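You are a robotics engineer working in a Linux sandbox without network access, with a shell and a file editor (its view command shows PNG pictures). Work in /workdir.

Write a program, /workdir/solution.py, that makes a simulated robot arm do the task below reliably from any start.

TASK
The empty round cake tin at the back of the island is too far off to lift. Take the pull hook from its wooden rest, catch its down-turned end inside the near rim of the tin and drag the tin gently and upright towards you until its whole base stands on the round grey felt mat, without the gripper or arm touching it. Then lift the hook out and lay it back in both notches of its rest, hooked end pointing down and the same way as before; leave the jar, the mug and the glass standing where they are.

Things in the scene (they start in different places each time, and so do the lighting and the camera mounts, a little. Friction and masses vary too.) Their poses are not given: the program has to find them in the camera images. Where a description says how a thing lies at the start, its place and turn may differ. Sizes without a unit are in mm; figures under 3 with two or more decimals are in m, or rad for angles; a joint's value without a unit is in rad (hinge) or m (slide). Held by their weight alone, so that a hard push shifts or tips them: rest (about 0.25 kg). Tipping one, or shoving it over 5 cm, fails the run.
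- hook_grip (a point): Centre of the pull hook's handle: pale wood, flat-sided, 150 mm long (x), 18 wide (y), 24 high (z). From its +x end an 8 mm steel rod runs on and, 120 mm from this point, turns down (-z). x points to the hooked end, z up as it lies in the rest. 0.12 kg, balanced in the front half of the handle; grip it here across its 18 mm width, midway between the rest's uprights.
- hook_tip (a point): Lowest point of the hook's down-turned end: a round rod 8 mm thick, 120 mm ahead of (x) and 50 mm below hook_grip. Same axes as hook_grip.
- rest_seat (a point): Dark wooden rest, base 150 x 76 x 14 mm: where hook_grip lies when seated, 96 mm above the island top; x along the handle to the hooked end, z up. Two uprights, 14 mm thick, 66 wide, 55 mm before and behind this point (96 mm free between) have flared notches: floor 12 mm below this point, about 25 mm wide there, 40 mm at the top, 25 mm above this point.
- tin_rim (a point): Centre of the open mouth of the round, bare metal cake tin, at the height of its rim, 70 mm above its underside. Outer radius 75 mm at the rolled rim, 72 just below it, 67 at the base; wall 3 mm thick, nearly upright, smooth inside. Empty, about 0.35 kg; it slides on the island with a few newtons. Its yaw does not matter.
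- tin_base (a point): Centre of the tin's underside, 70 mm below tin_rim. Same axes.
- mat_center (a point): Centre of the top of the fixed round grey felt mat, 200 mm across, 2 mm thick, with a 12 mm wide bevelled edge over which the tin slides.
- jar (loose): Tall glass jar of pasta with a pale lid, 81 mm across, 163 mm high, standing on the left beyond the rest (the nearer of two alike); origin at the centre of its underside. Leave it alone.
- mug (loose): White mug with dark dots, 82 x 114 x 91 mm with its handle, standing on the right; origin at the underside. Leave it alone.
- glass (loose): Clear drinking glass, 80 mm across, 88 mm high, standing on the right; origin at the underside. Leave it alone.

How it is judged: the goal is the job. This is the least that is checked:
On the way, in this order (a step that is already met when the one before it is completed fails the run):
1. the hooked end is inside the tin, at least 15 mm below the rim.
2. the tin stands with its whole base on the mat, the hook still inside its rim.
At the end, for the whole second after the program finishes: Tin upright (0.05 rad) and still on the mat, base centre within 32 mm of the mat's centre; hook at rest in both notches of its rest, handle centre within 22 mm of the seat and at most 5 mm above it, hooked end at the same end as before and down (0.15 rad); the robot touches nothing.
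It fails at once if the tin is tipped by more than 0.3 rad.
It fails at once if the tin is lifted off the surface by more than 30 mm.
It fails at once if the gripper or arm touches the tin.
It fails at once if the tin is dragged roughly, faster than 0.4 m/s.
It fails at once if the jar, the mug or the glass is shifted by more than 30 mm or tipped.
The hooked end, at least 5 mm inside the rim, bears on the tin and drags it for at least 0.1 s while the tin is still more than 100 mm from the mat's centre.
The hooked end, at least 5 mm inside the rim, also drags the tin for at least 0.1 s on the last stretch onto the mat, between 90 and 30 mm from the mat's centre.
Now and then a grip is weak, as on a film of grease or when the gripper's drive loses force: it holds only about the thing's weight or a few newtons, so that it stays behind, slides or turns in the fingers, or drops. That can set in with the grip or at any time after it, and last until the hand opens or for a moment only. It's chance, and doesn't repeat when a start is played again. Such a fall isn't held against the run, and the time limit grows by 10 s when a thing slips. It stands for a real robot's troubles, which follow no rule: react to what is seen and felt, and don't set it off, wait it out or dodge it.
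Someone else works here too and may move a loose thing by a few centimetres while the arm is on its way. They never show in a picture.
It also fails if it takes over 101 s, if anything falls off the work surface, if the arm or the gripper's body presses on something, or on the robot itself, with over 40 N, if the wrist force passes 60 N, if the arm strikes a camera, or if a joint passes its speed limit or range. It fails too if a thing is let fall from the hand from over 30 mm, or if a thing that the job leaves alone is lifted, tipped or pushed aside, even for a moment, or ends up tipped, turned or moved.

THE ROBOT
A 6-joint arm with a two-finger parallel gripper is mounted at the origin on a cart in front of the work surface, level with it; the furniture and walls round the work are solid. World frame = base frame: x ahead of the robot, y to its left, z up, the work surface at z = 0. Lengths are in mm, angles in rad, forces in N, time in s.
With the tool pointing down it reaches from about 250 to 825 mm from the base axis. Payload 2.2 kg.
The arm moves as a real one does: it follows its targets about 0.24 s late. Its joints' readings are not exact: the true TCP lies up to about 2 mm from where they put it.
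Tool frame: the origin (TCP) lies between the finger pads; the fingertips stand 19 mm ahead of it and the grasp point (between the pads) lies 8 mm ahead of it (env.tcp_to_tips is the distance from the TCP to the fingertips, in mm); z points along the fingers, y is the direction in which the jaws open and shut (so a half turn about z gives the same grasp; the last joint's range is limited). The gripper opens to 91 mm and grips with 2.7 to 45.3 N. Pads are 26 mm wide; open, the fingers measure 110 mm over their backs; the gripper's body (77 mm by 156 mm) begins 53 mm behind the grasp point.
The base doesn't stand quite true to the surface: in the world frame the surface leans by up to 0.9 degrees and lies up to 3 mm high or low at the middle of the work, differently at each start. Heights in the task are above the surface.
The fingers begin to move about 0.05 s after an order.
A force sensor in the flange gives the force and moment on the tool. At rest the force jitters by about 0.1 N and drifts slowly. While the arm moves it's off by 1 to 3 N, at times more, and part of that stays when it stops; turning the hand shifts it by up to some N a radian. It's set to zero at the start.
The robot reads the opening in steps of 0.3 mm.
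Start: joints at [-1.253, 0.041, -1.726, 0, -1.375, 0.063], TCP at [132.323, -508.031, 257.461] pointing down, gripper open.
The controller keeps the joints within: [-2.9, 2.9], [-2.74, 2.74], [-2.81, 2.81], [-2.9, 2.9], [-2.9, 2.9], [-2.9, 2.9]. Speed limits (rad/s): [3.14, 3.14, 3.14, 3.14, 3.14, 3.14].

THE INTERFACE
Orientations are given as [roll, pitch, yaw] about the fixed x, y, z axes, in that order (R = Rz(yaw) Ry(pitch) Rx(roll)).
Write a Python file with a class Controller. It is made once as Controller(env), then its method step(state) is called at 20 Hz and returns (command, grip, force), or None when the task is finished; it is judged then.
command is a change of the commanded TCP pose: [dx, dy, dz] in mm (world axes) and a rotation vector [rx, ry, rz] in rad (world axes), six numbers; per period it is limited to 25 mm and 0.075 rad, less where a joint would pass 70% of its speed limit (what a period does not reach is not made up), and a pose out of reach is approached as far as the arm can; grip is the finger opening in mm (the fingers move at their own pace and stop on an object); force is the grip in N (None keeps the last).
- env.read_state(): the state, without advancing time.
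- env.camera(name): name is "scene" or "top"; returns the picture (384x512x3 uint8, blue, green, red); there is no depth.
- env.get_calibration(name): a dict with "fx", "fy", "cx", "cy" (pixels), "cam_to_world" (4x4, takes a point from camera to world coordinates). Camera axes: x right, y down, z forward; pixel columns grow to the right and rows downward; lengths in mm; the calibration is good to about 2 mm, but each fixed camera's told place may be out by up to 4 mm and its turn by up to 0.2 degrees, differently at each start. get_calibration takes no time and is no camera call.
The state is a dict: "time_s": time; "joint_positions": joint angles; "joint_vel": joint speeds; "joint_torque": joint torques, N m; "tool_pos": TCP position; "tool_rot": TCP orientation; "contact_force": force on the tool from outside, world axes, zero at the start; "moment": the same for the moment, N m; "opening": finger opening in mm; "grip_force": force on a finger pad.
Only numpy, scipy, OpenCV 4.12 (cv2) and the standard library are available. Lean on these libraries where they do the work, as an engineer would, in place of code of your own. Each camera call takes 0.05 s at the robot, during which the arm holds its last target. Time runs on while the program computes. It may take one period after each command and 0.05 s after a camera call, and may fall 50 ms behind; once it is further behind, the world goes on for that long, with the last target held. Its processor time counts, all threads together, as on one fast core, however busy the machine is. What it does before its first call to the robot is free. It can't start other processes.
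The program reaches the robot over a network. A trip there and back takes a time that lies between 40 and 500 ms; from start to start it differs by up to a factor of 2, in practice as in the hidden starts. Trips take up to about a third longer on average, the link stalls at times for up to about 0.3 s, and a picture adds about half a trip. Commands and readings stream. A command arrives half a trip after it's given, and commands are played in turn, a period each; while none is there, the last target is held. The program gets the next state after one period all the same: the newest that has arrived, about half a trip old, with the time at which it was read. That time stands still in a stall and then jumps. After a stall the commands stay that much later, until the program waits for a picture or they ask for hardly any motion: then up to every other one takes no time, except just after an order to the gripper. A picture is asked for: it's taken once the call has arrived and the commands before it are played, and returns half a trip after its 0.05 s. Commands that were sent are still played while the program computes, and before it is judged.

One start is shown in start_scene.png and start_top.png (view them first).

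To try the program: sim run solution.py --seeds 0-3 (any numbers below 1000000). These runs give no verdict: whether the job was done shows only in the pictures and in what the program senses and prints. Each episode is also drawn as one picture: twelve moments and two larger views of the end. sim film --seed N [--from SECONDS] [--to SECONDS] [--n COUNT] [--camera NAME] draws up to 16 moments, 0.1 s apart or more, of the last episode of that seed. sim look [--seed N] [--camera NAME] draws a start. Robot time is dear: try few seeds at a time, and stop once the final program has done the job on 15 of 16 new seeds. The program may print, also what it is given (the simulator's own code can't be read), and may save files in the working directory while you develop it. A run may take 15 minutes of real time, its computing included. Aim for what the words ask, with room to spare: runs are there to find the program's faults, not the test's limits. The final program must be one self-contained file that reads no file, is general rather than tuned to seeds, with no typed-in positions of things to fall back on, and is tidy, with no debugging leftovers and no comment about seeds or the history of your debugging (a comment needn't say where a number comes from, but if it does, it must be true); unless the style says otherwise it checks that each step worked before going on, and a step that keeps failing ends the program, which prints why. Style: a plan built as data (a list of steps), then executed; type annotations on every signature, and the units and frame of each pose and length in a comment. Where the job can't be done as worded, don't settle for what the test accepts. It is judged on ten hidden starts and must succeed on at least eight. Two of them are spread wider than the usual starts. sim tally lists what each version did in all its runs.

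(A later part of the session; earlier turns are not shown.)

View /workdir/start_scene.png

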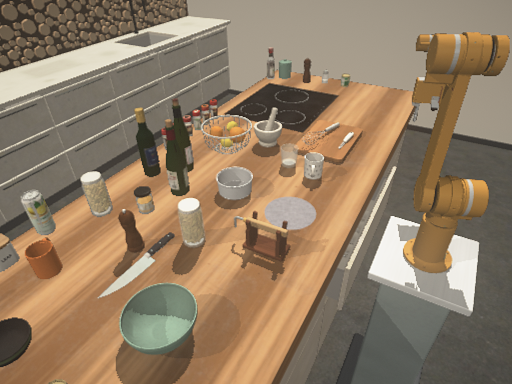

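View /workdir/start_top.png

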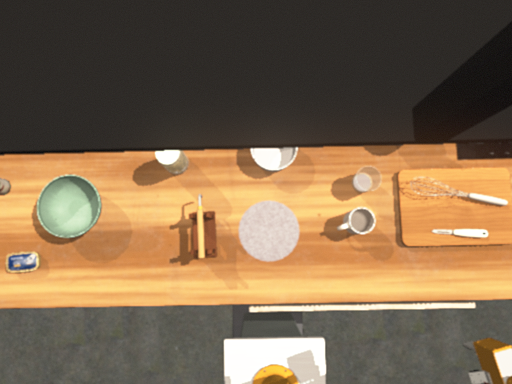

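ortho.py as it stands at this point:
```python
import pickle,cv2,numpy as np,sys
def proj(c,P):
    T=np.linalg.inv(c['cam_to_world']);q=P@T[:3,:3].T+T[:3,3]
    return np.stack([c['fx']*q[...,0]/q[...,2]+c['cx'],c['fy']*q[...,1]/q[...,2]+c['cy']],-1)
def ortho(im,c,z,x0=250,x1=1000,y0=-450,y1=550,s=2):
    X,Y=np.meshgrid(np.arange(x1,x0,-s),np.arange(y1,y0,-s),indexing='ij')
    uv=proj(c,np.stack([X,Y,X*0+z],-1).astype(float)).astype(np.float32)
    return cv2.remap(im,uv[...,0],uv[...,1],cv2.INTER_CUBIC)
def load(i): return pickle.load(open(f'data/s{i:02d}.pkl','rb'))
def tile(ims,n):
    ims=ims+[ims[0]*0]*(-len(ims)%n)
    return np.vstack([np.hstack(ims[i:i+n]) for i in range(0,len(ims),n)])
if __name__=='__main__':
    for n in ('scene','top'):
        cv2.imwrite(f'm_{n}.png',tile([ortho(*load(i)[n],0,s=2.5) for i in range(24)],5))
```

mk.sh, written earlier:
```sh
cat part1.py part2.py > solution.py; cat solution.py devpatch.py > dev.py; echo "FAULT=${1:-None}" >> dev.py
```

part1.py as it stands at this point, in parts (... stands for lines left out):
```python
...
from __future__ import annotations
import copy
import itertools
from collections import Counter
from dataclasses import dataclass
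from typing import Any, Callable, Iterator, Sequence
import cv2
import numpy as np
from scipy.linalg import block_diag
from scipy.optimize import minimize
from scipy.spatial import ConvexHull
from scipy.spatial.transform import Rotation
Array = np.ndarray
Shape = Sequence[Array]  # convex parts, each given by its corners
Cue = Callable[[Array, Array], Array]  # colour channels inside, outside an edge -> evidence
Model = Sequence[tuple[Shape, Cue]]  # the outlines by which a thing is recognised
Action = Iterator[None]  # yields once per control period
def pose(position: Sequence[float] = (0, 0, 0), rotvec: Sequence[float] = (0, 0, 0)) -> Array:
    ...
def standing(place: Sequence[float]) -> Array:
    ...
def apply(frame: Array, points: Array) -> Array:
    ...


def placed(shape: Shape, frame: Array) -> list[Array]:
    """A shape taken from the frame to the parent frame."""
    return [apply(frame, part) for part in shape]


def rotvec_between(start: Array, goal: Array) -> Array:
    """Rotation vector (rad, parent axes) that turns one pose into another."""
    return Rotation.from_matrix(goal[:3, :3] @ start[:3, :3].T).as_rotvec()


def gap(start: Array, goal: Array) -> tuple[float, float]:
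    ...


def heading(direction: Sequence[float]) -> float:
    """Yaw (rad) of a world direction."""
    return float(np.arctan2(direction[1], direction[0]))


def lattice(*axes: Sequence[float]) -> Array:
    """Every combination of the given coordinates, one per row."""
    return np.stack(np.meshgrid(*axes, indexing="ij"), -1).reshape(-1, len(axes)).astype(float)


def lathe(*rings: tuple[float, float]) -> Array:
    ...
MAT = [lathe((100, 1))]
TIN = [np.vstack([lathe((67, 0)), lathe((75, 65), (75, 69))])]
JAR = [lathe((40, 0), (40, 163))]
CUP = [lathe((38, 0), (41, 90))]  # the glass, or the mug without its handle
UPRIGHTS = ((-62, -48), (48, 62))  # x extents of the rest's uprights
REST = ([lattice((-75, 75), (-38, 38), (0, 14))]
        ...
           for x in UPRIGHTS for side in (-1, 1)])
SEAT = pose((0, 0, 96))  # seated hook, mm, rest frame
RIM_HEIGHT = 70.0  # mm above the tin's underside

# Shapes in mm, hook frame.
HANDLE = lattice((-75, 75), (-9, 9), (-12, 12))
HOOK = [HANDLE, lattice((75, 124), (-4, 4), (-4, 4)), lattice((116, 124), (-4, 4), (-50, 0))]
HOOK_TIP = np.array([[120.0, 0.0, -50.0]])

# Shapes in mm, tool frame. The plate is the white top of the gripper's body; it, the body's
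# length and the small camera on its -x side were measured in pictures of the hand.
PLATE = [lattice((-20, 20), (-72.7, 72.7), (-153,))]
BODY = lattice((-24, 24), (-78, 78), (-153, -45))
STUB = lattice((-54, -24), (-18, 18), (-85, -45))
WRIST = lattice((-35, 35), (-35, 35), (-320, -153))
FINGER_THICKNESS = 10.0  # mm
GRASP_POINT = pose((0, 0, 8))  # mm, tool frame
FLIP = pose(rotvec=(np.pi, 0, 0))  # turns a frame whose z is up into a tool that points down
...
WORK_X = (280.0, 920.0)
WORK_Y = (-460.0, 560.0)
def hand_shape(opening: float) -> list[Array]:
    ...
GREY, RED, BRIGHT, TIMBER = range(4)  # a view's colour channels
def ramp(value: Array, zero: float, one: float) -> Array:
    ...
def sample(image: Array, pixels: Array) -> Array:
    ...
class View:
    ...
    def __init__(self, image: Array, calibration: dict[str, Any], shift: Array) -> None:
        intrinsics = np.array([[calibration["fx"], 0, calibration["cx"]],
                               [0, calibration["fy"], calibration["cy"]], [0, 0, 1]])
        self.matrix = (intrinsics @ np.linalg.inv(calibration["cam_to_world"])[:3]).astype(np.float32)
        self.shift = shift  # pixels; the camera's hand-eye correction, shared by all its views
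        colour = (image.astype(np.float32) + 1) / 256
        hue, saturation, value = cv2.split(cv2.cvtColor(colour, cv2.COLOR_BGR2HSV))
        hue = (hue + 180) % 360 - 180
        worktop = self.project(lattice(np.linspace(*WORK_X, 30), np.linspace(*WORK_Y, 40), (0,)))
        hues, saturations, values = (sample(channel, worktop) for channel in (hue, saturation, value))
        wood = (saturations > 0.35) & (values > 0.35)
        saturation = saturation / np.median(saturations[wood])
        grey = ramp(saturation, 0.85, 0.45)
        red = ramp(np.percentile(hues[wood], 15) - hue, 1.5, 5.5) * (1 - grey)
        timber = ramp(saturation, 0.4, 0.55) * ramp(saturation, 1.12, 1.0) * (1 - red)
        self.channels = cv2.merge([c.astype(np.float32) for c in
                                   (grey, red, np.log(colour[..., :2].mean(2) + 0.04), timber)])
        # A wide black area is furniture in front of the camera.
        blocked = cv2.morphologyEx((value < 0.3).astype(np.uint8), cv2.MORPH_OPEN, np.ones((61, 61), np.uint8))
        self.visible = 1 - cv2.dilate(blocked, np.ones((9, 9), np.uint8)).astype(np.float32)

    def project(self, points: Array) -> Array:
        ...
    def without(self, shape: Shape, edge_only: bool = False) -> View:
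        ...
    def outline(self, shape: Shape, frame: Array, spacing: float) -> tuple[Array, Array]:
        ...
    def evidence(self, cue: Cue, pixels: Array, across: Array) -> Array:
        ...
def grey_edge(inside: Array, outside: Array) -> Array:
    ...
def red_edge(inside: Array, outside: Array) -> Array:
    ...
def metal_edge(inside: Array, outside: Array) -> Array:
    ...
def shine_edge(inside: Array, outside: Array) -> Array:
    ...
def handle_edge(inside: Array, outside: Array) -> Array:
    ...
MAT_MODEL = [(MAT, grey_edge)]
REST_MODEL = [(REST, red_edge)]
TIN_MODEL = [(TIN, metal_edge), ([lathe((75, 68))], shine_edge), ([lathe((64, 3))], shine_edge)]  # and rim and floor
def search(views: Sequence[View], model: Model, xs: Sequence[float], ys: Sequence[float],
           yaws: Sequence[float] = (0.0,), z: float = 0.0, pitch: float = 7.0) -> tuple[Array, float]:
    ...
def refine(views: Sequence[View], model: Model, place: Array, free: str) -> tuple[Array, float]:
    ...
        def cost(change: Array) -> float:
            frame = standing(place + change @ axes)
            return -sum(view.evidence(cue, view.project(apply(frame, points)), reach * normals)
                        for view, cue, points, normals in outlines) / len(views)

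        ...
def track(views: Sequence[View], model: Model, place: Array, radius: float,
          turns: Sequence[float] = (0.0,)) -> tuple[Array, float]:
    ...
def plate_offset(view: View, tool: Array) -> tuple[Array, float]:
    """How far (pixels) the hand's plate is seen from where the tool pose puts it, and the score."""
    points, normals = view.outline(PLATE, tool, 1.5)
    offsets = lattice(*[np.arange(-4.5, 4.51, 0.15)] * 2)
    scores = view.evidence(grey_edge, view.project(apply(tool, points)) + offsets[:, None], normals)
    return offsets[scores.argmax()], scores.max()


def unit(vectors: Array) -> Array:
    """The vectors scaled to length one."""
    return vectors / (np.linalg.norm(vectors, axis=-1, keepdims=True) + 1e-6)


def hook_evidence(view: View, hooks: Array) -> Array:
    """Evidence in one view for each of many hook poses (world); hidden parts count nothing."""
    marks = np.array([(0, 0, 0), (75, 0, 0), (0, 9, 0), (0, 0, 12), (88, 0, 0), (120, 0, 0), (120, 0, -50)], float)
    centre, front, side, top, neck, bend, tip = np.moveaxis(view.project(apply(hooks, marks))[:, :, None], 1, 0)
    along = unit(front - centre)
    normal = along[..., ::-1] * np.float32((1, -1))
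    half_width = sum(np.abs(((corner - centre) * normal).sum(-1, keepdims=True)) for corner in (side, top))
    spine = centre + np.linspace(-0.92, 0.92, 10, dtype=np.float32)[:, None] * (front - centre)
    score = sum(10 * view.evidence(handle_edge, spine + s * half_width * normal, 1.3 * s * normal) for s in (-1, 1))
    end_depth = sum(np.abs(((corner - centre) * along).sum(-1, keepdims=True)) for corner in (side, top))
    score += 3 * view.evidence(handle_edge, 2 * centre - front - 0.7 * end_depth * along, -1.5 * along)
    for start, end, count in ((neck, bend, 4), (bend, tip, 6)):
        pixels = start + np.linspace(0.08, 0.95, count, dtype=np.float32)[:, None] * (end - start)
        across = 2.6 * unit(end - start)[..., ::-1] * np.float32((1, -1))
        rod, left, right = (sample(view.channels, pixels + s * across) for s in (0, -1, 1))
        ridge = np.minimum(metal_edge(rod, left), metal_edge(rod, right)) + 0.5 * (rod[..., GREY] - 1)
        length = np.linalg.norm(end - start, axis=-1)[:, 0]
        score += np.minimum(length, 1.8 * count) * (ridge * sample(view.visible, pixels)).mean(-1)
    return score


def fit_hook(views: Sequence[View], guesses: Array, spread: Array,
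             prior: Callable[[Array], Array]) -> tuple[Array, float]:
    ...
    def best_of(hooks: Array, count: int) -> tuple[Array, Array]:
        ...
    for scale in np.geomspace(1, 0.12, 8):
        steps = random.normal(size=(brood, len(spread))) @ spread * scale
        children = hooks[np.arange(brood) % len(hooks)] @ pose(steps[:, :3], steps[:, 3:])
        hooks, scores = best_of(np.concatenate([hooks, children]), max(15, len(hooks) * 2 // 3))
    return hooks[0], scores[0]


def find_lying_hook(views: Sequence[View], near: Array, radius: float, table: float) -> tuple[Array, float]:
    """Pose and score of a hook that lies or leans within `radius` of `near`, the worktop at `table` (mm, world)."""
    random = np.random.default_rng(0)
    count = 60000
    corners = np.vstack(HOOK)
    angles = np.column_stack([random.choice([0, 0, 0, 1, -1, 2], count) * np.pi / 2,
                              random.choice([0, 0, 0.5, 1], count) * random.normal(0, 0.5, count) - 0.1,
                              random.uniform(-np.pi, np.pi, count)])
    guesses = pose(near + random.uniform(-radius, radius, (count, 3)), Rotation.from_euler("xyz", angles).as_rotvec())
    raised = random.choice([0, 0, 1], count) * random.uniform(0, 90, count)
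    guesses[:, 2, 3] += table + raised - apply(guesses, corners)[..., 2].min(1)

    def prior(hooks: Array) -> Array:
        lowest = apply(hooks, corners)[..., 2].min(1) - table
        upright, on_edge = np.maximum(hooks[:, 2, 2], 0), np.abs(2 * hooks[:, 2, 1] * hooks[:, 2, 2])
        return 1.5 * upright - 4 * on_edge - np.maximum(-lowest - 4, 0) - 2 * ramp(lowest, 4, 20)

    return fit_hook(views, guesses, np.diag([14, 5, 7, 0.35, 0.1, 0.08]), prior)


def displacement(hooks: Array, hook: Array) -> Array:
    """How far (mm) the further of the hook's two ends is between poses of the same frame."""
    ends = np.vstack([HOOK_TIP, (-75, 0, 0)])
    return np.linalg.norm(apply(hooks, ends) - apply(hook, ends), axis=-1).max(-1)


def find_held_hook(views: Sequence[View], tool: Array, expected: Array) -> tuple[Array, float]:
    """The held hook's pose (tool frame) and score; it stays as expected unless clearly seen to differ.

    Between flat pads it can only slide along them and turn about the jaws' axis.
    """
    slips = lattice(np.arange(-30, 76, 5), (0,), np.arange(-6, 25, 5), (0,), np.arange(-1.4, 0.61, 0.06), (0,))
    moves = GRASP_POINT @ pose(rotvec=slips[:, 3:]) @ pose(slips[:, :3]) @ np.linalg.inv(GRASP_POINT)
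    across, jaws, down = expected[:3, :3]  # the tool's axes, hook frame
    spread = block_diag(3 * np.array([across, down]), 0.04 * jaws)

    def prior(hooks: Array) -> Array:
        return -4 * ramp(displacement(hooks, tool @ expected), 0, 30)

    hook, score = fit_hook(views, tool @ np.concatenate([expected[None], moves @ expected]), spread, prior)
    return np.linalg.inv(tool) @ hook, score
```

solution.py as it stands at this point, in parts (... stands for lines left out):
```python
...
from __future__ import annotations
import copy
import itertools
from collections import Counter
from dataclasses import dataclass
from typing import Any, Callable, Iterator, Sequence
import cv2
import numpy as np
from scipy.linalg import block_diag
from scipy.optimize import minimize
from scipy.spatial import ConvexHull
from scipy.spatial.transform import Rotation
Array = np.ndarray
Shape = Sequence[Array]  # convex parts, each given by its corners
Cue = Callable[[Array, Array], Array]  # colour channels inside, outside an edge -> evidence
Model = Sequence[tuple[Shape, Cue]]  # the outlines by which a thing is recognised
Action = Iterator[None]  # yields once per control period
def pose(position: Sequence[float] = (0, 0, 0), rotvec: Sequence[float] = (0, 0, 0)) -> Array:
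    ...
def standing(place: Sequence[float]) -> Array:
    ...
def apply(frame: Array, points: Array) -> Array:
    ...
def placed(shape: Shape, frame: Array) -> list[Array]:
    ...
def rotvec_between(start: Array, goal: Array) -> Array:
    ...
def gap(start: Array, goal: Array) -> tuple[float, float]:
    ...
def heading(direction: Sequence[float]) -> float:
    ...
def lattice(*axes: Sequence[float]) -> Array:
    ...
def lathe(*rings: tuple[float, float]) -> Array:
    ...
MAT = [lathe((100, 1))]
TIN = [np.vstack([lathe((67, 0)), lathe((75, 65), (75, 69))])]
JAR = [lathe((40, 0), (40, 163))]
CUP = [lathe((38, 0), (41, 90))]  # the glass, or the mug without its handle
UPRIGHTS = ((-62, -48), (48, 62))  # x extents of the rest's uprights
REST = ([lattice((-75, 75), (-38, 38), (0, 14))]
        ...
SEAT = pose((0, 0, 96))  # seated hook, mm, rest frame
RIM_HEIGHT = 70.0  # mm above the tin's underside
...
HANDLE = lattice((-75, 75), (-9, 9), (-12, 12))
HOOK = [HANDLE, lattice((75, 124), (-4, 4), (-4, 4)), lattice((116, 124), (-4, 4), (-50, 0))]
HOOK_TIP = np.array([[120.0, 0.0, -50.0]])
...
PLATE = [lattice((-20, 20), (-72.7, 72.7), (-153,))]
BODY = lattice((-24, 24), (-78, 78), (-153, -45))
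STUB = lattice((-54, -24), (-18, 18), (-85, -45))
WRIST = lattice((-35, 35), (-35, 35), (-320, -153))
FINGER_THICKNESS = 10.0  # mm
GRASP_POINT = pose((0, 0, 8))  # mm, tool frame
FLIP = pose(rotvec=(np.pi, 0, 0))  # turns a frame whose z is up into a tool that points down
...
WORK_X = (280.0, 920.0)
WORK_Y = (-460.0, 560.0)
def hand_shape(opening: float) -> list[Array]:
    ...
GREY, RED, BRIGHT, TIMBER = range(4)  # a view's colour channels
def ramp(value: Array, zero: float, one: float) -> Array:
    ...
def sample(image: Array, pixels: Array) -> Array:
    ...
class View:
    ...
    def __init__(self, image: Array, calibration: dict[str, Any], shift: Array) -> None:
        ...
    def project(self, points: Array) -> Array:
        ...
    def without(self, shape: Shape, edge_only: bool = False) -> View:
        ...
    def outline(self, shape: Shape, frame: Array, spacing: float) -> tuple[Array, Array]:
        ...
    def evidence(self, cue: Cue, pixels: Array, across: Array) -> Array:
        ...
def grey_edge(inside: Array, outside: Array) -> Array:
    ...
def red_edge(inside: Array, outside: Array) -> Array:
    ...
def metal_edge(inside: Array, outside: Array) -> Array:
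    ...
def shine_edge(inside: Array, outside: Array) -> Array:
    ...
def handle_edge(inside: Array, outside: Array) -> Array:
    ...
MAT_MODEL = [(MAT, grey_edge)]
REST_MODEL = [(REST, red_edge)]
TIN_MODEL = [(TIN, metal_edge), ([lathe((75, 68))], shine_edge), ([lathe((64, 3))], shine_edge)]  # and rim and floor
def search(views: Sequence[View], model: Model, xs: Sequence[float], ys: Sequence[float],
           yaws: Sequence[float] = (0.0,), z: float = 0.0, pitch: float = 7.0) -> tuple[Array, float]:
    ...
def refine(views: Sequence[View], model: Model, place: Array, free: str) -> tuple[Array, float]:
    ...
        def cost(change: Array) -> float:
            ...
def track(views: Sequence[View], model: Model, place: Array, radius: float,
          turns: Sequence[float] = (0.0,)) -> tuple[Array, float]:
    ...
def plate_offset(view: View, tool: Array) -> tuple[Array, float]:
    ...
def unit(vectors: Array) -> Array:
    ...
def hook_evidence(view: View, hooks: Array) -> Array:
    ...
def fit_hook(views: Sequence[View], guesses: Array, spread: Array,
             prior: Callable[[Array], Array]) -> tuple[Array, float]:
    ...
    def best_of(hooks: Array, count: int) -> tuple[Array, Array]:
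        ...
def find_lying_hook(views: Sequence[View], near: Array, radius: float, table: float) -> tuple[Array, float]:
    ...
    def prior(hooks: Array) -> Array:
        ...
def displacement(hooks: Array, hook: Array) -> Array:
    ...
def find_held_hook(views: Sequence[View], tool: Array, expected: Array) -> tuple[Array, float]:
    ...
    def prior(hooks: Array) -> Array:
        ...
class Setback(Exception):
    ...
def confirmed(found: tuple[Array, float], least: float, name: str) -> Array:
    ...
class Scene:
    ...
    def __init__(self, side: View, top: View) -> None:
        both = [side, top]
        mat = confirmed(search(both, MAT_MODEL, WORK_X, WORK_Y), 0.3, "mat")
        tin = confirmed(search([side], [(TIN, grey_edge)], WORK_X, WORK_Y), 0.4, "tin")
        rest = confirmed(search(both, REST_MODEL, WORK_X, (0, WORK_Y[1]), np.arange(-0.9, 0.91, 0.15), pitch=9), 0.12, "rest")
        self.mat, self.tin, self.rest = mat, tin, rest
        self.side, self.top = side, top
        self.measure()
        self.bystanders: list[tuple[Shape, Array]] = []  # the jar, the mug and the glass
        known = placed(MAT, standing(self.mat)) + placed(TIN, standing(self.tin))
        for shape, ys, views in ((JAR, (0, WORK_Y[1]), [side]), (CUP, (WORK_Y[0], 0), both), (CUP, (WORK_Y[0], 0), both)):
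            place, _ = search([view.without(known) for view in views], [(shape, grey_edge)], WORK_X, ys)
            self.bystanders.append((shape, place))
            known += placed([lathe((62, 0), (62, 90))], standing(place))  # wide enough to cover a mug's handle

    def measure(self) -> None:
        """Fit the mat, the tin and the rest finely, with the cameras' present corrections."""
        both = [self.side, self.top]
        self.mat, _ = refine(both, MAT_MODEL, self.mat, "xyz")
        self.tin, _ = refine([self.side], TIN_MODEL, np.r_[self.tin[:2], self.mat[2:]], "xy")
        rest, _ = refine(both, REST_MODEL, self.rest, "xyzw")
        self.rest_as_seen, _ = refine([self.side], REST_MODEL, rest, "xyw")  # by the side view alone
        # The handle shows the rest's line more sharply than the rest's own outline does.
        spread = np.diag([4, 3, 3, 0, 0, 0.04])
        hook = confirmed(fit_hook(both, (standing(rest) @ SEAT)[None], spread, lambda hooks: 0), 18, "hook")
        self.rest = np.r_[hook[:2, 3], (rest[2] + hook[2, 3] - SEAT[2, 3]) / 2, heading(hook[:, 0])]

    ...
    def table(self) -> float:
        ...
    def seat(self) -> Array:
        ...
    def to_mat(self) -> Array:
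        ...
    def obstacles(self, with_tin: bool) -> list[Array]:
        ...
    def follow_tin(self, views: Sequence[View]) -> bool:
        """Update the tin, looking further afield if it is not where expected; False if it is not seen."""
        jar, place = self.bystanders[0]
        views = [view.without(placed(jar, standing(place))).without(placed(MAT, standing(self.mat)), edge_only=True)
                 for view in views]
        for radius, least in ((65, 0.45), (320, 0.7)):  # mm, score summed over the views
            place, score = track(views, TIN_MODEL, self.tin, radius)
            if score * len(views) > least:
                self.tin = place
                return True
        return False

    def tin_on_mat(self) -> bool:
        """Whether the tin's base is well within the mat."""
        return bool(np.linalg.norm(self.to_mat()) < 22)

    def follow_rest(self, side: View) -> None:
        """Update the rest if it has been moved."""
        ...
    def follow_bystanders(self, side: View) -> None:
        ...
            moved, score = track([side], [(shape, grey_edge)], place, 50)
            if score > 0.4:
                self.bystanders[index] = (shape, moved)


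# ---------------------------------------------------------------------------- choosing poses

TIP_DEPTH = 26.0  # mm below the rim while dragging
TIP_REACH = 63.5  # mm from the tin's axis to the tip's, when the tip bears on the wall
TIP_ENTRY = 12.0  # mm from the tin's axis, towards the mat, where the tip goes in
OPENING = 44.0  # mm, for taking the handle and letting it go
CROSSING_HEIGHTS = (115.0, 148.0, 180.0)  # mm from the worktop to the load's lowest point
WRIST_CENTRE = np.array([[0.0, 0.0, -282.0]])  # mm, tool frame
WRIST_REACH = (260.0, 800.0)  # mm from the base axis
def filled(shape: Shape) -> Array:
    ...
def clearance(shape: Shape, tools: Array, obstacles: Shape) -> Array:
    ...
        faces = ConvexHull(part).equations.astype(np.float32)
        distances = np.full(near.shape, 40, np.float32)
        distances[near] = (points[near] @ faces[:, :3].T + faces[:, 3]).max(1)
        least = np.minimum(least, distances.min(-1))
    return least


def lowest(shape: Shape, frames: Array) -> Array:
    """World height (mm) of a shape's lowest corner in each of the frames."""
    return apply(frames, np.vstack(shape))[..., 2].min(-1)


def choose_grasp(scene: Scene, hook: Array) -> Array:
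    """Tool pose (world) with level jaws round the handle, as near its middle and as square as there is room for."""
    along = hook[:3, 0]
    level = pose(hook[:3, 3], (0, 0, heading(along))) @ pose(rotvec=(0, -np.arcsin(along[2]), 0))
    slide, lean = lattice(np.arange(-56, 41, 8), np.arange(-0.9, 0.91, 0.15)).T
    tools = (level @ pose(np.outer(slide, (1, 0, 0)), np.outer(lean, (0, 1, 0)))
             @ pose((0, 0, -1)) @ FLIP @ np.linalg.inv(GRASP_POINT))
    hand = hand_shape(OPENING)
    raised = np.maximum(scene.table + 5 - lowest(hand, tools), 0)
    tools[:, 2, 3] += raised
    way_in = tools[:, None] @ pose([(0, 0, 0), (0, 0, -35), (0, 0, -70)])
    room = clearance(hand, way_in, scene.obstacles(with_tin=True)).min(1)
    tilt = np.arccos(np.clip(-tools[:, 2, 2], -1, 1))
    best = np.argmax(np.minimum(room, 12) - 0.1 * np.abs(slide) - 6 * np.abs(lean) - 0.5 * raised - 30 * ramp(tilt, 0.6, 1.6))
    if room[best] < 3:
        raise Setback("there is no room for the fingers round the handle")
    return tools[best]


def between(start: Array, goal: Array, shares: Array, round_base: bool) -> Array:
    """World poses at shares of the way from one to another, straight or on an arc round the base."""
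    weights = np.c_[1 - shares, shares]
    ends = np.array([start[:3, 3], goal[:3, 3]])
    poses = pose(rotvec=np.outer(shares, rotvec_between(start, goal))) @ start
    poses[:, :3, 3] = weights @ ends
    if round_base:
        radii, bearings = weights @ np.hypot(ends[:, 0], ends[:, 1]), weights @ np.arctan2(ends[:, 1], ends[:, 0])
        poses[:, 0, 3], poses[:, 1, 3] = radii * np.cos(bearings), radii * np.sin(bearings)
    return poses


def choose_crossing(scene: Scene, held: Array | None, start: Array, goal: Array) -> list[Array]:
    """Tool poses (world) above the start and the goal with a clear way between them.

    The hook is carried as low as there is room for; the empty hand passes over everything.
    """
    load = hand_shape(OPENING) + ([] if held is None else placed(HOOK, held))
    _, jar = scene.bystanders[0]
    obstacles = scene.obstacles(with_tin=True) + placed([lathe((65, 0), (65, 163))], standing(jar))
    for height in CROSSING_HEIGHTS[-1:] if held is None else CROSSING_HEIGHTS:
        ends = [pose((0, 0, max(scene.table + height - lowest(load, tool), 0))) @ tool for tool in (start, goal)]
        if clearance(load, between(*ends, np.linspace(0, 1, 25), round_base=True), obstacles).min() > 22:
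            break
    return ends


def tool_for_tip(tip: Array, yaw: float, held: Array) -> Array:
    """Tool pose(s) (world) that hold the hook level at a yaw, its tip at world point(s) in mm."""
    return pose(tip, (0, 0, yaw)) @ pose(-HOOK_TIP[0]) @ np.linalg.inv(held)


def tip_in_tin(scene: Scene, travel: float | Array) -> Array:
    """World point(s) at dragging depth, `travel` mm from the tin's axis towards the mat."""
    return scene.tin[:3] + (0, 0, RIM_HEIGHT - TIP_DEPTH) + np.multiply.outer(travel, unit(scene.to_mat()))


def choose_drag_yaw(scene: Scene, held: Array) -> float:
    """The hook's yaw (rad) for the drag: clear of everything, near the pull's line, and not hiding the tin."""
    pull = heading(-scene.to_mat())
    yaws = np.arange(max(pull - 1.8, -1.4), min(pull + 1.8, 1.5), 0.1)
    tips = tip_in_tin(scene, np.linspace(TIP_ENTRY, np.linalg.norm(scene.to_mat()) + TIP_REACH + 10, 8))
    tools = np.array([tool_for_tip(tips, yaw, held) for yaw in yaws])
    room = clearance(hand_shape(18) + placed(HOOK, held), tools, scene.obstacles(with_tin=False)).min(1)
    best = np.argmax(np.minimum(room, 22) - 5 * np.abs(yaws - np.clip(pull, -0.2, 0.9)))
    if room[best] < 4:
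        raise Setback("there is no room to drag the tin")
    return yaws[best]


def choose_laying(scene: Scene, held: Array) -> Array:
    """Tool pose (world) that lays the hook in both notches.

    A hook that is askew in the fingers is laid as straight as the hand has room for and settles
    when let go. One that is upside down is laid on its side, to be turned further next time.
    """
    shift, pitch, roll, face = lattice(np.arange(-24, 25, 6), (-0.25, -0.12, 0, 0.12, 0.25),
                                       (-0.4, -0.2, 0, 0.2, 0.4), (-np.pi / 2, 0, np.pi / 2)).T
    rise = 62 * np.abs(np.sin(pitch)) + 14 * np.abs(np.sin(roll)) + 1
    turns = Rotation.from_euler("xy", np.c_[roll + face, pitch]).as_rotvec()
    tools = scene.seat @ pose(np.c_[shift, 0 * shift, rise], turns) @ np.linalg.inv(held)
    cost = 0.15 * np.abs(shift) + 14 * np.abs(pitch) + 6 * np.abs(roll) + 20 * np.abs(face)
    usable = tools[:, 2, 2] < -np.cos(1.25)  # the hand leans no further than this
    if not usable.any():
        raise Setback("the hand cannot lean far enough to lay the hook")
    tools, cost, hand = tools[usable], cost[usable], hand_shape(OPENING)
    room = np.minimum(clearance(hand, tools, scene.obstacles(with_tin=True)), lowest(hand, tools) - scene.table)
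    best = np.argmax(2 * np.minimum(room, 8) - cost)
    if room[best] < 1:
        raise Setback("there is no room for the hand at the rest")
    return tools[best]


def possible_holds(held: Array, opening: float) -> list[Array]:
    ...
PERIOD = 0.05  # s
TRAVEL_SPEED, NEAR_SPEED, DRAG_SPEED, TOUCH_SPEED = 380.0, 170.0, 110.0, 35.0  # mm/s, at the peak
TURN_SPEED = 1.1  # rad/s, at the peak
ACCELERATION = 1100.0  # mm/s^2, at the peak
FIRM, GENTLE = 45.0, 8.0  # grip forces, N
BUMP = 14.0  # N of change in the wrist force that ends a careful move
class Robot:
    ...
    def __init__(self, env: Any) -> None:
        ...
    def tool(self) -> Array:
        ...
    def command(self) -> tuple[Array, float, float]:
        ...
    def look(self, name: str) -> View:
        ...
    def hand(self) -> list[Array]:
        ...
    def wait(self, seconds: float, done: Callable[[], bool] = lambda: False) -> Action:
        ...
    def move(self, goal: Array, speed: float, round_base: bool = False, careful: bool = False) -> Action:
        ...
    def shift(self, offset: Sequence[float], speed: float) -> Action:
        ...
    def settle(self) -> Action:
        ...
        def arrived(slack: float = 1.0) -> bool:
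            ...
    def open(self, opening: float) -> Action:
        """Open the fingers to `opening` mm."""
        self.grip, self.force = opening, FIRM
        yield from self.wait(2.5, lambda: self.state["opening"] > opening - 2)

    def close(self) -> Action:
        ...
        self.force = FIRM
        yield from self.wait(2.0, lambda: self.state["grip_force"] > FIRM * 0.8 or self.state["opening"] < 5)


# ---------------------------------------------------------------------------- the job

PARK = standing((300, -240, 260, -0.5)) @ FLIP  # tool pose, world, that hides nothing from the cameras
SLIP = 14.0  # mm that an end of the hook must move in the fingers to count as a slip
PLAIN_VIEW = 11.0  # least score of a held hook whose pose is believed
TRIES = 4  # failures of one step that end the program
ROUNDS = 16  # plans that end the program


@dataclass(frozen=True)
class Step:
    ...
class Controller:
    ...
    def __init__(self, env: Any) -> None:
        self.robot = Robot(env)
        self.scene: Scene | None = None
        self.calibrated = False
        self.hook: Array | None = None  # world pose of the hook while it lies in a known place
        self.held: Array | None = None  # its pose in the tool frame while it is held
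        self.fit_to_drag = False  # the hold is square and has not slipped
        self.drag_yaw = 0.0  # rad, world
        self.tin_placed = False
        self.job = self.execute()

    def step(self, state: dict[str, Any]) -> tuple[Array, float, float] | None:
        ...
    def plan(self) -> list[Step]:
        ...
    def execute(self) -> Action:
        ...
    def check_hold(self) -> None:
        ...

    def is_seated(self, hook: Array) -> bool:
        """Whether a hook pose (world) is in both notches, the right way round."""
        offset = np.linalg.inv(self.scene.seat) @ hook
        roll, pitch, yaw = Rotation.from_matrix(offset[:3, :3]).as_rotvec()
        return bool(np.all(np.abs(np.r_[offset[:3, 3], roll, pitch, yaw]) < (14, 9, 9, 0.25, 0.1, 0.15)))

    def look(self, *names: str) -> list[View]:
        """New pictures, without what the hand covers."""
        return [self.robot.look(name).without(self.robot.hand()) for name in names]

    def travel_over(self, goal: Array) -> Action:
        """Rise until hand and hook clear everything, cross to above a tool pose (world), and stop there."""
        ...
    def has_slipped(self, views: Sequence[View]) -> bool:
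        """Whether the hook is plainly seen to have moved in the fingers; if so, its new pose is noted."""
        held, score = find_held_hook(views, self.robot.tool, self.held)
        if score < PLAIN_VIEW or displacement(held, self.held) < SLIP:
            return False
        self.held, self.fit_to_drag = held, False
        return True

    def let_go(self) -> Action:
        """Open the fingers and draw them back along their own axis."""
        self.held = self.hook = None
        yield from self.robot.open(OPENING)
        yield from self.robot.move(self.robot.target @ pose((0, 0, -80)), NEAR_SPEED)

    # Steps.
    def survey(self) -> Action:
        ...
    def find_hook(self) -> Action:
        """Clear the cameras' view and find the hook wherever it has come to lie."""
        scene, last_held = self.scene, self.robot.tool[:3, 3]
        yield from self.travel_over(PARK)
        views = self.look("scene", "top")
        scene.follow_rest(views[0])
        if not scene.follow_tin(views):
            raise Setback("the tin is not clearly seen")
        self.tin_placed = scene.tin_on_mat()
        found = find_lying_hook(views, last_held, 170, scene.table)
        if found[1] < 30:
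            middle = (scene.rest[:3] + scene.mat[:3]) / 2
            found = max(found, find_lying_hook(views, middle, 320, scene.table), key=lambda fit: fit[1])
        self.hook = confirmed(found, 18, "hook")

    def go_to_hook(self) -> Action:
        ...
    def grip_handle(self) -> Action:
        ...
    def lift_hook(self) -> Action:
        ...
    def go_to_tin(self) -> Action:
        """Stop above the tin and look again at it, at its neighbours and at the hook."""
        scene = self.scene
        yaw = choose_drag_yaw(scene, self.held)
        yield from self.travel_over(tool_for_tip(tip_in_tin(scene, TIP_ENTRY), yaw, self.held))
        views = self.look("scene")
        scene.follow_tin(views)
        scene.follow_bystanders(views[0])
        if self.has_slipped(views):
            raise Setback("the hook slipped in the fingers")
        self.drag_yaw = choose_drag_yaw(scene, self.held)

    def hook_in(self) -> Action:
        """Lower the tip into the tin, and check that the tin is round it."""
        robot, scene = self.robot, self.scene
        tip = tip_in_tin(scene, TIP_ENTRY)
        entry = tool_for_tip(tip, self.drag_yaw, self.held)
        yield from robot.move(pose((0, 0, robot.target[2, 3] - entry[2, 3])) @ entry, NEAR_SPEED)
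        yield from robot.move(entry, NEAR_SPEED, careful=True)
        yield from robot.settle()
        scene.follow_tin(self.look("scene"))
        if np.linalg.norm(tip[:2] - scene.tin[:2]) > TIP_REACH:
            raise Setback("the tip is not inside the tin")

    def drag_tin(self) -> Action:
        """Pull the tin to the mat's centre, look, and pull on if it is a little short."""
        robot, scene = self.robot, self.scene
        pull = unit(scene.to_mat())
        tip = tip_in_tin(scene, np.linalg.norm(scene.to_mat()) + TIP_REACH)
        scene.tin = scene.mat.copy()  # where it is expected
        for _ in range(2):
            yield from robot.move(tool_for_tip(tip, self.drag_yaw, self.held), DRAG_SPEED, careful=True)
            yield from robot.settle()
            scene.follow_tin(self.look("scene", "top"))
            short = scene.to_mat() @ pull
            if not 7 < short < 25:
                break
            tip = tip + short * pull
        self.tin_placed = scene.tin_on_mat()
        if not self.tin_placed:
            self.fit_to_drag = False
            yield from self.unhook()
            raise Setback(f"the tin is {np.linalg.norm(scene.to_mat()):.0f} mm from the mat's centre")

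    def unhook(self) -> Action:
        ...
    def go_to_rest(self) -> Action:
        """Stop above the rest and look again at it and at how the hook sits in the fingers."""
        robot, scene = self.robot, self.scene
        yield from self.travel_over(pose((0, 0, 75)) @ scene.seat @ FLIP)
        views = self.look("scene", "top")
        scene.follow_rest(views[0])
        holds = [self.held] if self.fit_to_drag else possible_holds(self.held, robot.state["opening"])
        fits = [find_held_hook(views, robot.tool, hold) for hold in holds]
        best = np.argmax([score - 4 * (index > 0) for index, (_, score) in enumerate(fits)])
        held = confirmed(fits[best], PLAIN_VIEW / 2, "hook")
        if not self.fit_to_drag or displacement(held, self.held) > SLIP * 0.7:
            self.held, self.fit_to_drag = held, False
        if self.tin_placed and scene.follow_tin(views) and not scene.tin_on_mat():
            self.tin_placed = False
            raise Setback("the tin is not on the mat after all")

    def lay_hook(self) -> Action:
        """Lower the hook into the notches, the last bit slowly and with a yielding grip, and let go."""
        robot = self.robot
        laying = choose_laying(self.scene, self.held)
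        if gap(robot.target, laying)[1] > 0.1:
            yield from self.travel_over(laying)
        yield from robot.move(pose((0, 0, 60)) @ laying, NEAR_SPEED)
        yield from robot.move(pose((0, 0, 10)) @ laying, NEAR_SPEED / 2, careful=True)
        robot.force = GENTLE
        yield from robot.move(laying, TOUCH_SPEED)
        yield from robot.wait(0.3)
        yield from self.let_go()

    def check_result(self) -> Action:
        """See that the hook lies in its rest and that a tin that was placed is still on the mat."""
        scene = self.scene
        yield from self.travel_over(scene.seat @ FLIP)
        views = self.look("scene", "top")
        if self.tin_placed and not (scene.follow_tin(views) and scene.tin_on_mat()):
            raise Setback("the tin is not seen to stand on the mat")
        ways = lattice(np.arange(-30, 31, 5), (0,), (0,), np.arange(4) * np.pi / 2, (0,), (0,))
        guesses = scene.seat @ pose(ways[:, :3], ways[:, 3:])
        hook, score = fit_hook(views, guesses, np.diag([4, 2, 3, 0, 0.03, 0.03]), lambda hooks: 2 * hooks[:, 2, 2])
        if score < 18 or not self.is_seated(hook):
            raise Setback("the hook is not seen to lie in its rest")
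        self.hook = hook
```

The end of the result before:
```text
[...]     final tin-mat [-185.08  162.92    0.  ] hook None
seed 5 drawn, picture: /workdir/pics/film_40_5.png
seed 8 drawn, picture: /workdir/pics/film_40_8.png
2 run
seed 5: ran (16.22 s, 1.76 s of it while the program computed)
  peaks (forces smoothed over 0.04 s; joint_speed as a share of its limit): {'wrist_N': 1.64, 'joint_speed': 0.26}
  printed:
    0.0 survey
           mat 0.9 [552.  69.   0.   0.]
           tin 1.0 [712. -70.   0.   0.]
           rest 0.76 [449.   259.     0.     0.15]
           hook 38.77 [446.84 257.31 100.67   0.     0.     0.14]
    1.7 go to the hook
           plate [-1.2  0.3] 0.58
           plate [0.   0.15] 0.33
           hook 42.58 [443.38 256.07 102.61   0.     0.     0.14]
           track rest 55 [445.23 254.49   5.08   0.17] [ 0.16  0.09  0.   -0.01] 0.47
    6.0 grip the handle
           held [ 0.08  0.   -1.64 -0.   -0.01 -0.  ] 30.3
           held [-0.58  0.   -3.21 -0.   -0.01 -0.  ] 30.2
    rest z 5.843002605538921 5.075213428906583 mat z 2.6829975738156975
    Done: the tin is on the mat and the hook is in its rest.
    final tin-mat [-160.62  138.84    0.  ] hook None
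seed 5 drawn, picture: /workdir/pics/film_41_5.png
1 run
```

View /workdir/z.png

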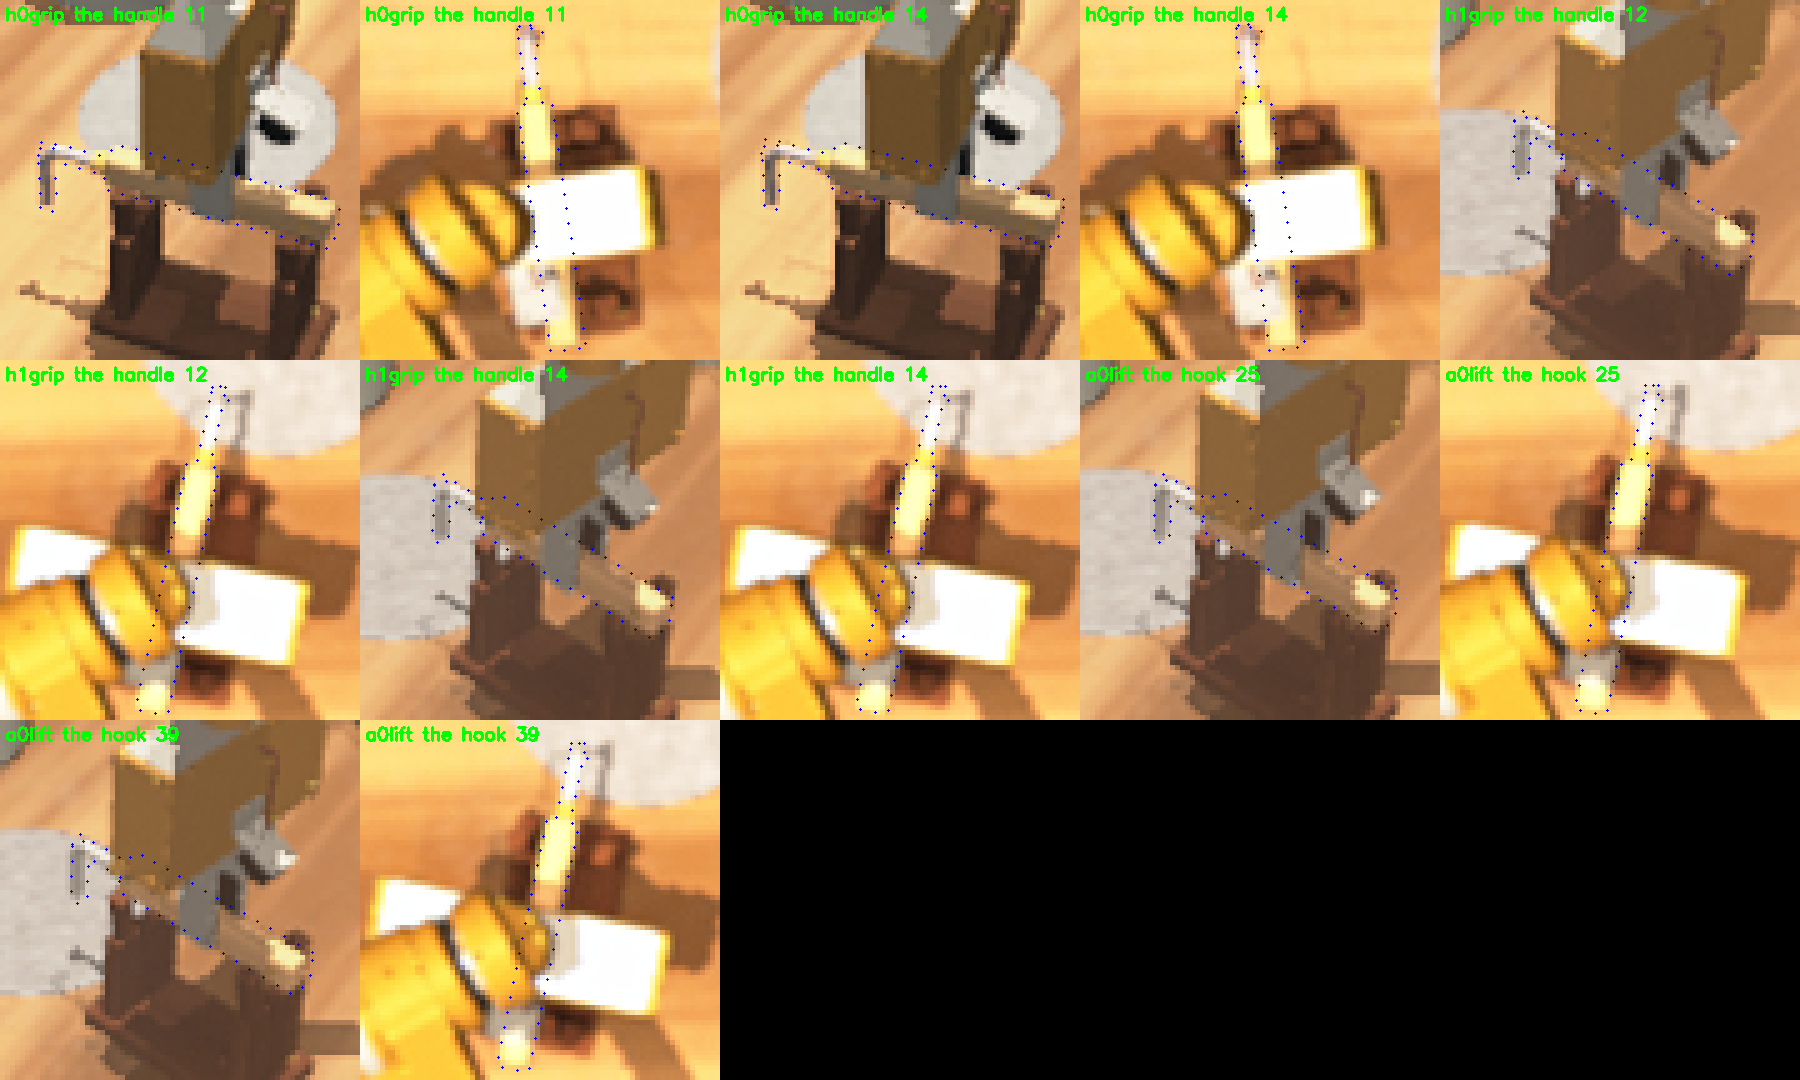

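```bash
cd /workdir; python3 - <<'E'
def rep(a,b):
    global s
    assert s.count(a)>=1,a
    s=s.replace(a,b)
def between(a,b,new):
    global s
    i=s.index(a); j=s.index(b,i); s=s[:i]+new+s[j:]
s=open('part1.py').read()
rep("        wood = (saturations > 0.35) & (values > 0.35)\n","        dark = 0.35 * np.percentile(values, 90)\n        wood = (saturations > 0.35) & (values > dark)\n")
rep("(value < 0.3)","(value < dark)")
rep('''            return -sum(view.evidence(cue, view.project(apply(frame, points)), reach * normals)
                        for view, cue, points, normals in outlines) / len(views)
''','''            evidence = sum(view.evidence(cue, view.project(apply(frame, points)), reach * normals)
                           for view, cue, points, normals in outlines)
            return 3e-4 * frame[2, 3] ** 2 - evidence / len(views)  # the worktop is near z = 0
''')
rep('''def find_lying_hook(''','''def resting_prior(hooks: Array) -> Array:
    """Score for hook poses (world): one at rest is seldom on an edge, and most often upright."""
    return 1.5 * np.maximum(hooks[:, 2, 2], 0) - 8 * np.abs(hooks[:, 2, 1] * hooks[:, 2, 2])


def find_lying_hook(''')
between("        lowest = apply(hooks, corners)","\n    return fit_hook(views, guesses, np.diag([14",'''        height = lowest(HOOK, hooks) - table
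        return resting_prior(hooks) - np.maximum(-height - 4, 0) - 2 * ramp(height, 4, 20)
''')
rep("    corners = np.vstack(HOOK)\n","")
rep("apply(guesses, corners)[..., 2].min(1)","lowest(HOOK, guesses)")
rep('''def rotvec_between(''','''def lowest(shape: Shape, frames: Array) -> Array:
    """World height (mm) of a shape's lowest corner in each of the frames."""
    return apply(frames, np.vstack(shape))[..., 2].min(-1)


def rotvec_between(''')
between("def displacement(","def find_held_hook",'''def displacement(hooks: Array, hook: Array) -> Array:
    """How far (mm) the further of the hook's two ends is between poses of the same frame."""
    return np.linalg.norm(apply(hooks, HOOK_ENDS) - apply(hook, HOOK_ENDS), axis=-1).max(-1)


''')
rep("HOOK_TIP = np.array([[120.0, 0.0, -50.0]])\n","HOOK_TIP = np.array([[120.0, 0.0, -50.0]])\nHOOK_ENDS = np.vstack([HOOK_TIP, (-75, 0, 0)])\n")
between("def unit(","def hook_evidence","")
rep('''def lattice(''','''def unit(vectors: Array) -> Array:
    """The vectors scaled to length one."""
    return vectors / (np.linalg.norm(vectors, axis=-1, keepdims=True) + 1e-6)


def lattice(''')
open('part1.py','w').write(s)

s=open('part2.py').read()
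between("def lowest(","def choose_grasp","")
between("        mat = confirmed(search(both","        self.bystanders: list",'''        self.side, self.top = side, top
        self.mat = confirmed(search(both, MAT_MODEL, WORK_X, WORK_Y), 0.3, "mat")
        off_mat = [view.without(placed(MAT, standing(self.mat)), edge_only=True) for view in both]
        self.tin = confirmed(search(off_mat, TIN_MODEL, WORK_X, WORK_Y), 0.25, "tin")
        yaws = np.linspace(-np.pi / 2, np.pi / 2, 20, endpoint=False)
        self.rest = confirmed(search(both, REST_MODEL, WORK_X, (-80, WORK_Y[1]), yaws, pitch=9), 0.12, "rest")
        self.measure()
''')
between("        self.rest_as_seen, _ =","    @property",'''        # The hook tells the rest's two ends apart, and shows its line more sharply than its own outline does.
        either_way = standing(rest) @ SEAT @ pose(rotvec=[(0, 0, 0), (0, 0, np.pi)])
        hook = confirmed(fit_hook(both, either_way, np.diag([4, 3, 3, 0, 0, 0.04]), resting_prior), 18, "hook")
        self.rest = np.r_[hook[:2, 3], (rest[2] + hook[2, 3] - SEAT[2, 3]) / 2, heading(hook[:, 0])]
        self.rest_as_seen, _ = refine([self.side], REST_MODEL, rest, "xyw")  # by the side view alone

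''')
between("        for radius, least in","    def tin_on_mat",'''        place, score = track(views, TIN_MODEL, self.tin, 65)
        if score * len(views) < 1.0:
            far_place, far_score = track(views, TIN_MODEL, self.tin, 320)
            if far_score > max(1.2 * score, 0.7 / len(views)):
                place, score = far_place, far_score
        seen = score * len(views) > 0.45
        if seen:
            self.tin = place
        return bool(seen)

''')
rep("TIP_DEPTH = 26.0","TIP_DEPTH = 30.0")
between("    weights = np.c_[1 - shares","def choose_crossing",'''    ends = np.array([start, goal])
    bearings = np.arctan2(ends[:, 1, 3], ends[:, 0, 3]) * round_base
    first, last = pose(rotvec=np.outer(-bearings, (0, 0, 1))) @ ends
    poses = pose(rotvec=np.outer(shares, rotvec_between(first, last))) @ first
    poses[:, :3, 3] = np.outer(1 - shares, first[:3, 3]) + np.outer(shares, last[:3, 3])
    return pose(rotvec=np.outer(np.interp(shares, (0, 1), bearings), (0, 0, 1))) @ poses


''')
between("def tool_for_tip","def tip_in_tin",'''def tool_for_tip(tip: Array, attitude: Array, held: Array) -> Array:
    """Tool pose(s) (world) that hold the hook at an attitude, its tip at world point(s) in mm."""
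    return pose(tip) @ attitude @ pose(-HOOK_TIP[0]) @ np.linalg.inv(held)


''')
between("def choose_drag_yaw","def choose_laying",'''def choose_drag_attitude(scene: Scene, held: Array) -> Array:
    """The hook's turn (a pose at the origin, world) for the drag.

    It is clear of everything, near the pull's line, nearly level, and leaves the tin in the side camera's view.
    """
    pull = heading(-scene.to_mat())
    pitch, yaw = lattice((0.1, 0.3, 0.5), np.arange(max(pull - 1.8, -1.4), min(pull + 1.8, 1.5), 0.12)).T
    attitudes = pose(rotvec=Rotation.from_euler("yz", np.c_[pitch, yaw]).as_rotvec())
    tips = tip_in_tin(scene, np.linspace(TIP_ENTRY, np.linalg.norm(scene.to_mat()) + TIP_REACH + 10, 6))
    tools = tool_for_tip(tips, attitudes[:, None], held)
    room = clearance(hand_shape(18) + placed(HOOK, held), tools, scene.obstacles(with_tin=False)).min(1)
    best = np.argmax(np.minimum(room, 24) - 5 * np.abs(yaw - np.clip(pull, -0.2, 0.9)) - 20 * pitch)
    if room[best] < 4:
        raise Setback("there is no room to drag the tin")
    return attitudes[best]


''')
rep("        yaw = choose_drag_yaw(scene, self.held)\n","        attitude = choose_drag_attitude(scene, self.held)\n")
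rep("TIP_ENTRY), yaw, self.held)","TIP_ENTRY), attitude, self.held)")
rep("self.drag_yaw = choose_drag_yaw(","self.attitude = choose_drag_attitude(")
rep("self.drag_yaw = 0.0  # rad, world","self.attitude = pose()  # the hook's turn for the drag, world\n        self.slips = 0  # slips seen so far")
rep("self.drag_yaw","self.attitude")
rep("        yield from robot.move(pose((0, 0, robot.target[2, 3] - entry[2, 3])) @ entry, NEAR_SPEED)\n",
"""        if gap(robot.target, entry)[1] > 0.15:
            yield from self.travel_over(entry)
        yield from robot.move(pose((0, 0, robot.target[2, 3] - entry[2, 3])) @ entry, NEAR_SPEED)
""")
rep("""        pull = unit(scene.to_mat())
        tip = tip_in_tin""","""        yield from robot.move(tool_for_tip(tip_in_tin(scene, TIP_REACH - 8), self.attitude, self.held), DRAG_SPEED)
        pull = unit(scene.to_mat())
        tip = tip_in_tin""")
rep("        self.grip, self.force = opening, FIRM\n","        self.grip = opening\n")
rep("SLIP = 14.0  # mm that an end of the hook must move in the fingers to count as a slip\n","SAG, SLIP = 11.5, 22.0  # mm that an end of the hook must sink, or move, in the fingers to count as a slip\n")
between('        """Whether the hook is plainly seen','    def let_go','''        """Whether the hook is plainly seen to have moved in the fingers; if so, its new pose is noted.

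        The limits widen with every slip, so that a misreading cannot repeat itself for ever.
        """
        tool = self.robot.tool
        held, score = find_held_hook(views, tool, self.held)
        sag = (apply(tool @ self.held, HOOK_ENDS) - apply(tool @ held, HOOK_ENDS))[:, 2].max()
        excess = max(sag - SAG, displacement(held, self.held) - SLIP)
        if score < PLAIN_VIEW or excess < 4 * self.slips:
            return False
        self.held, self.fit_to_drag, self.slips = held, False, self.slips + 1
        return True

''')
rep("displacement(held, self.held) > SLIP * 0.7","displacement(held, self.held) > SLIP / 2")
rep('''        """Open the fingers and draw them back along their own axis."""
        self.held = self.hook = None
''','''        """Once the arm has caught up, open the fingers and draw them back along their own axis."""
        self.held = self.hook = None
        yield from self.robot.wait(0.35)
''')
rep("        yield from robot.wait(0.3)\n","")
rep("np.diag([4, 2, 3, 0, 0.03, 0.03]), lambda hooks: 2 * hooks[:, 2, 2])","np.diag([4, 2, 3, 0.1, 0.03, 0.03]), resting_prior)")
rep('''    def look(self, *names''','''    def note_hook(self, hook: Array) -> None:
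        """Note where the hook lies (world pose); in the rest, its height and tilt are the seat's."""
        if self.is_seated(hook):
            hook = standing((*hook[:2, 3], self.scene.seat[2, 3], heading(hook[:, 0])))
        self.hook = hook

    def look(self, *names''')
rep('''        self.hook = confirmed(found, 18, "hook")''','''        self.note_hook(confirmed(found, 18, "hook"))''')
rep('''not seen to lie in its rest")
        self.hook = hook''','''not seen to lie in its rest")
        self.note_hook(hook)''')
open('part2.py','w').write(s)
E
sh mk.sh; cat > t4.py <<'E'
from solution import *
import solution as S,time
from ortho import load
np.set_printoptions(precision=2,suppress=True,linewidth=200)
NOM=GRASP_POINT@FLIP
for i in range(24):
    d=load(i);t=time.process_time()
    v=[View(*d[n],np.zeros(2,np.float32)) for n in ('scene','top')]
    sc=Scene(*v); t1=time.process_time()-t
    t=time.process_time();A=choose_drag_attitude(sc,NOM); t3=time.process_time()-t
    tips=tip_in_tin(sc,np.linspace(12,np.linalg.norm(sc.to_mat())+73,22))
    room=clearance(hand_shape(18)+placed(HOOK,NOM),tool_for_tip(tips,A,NOM),sc.obstacles(False)).min()
    off=[x.without(placed(MAT,standing(sc.mat)),True) for x in v]
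    s1=search(off,TIN_MODEL,WORK_X,WORK_Y)[1]; s2=search([x.without(placed(TIN,standing(sc.tin))) for x in off],TIN_MODEL,WORK_X,WORK_Y)
    up,ov=choose_crossing(sc,NOM,pose((0,0,22))@sc.seat@np.linalg.inv(NOM),tool_for_tip(tips[0],A,NOM))
    print(i,np.array([t1,t3]),'pull %.2f'%heading(-sc.to_mat()),Rotation.from_matrix(A[:3,:3]).as_euler('xyz')[1:],'room %.0f tin %.2f/%.2f'%(room,s1,s2[1]),s2[0][:2],sc.tin[:3],sc.rest,int(up[2,3]),[p[:2].astype(int).tolist() for _,p in sc.bystanders])
E
OMP_NUM_THREADS=1 OPENBLAS_NUM_THREADS=1 python3 t4.py
```

```text
0 [0.92 0.19] pull 1.07 [0.1  0.47] room 25 tin 1.03/0.46 [ 802. -460.] [688.39  72.59  -5.07] [451.33 323.42   0.88   0.27] 170 [[726, 286], [489, -320], [726, -334]]
1 [0.9 0.2] pull -0.38 [ 0.1 -0.2] room 40 tin 0.95/0.44 [642. 556.] [718.27   5.9    0.54] [357.67 321.6    1.66   0.2 ] 174 [[691, 314], [461, -341], [663, -306]]
Traceback (most recent call last):
  File "/workdir/t4.py", line 10, in <module>
    t=time.process_time();A=choose_drag_attitude(sc,NOM); t3=time.process_time()-t
                            ~~~~~~~~~~~~~~~~~~~~^^^^^^^^
  File "/workdir/solution.py", line 596, in choose_drag_attitude
    raise Setback("there is no room to drag the tin")
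solution.Setback: there is no room to drag the tin
```

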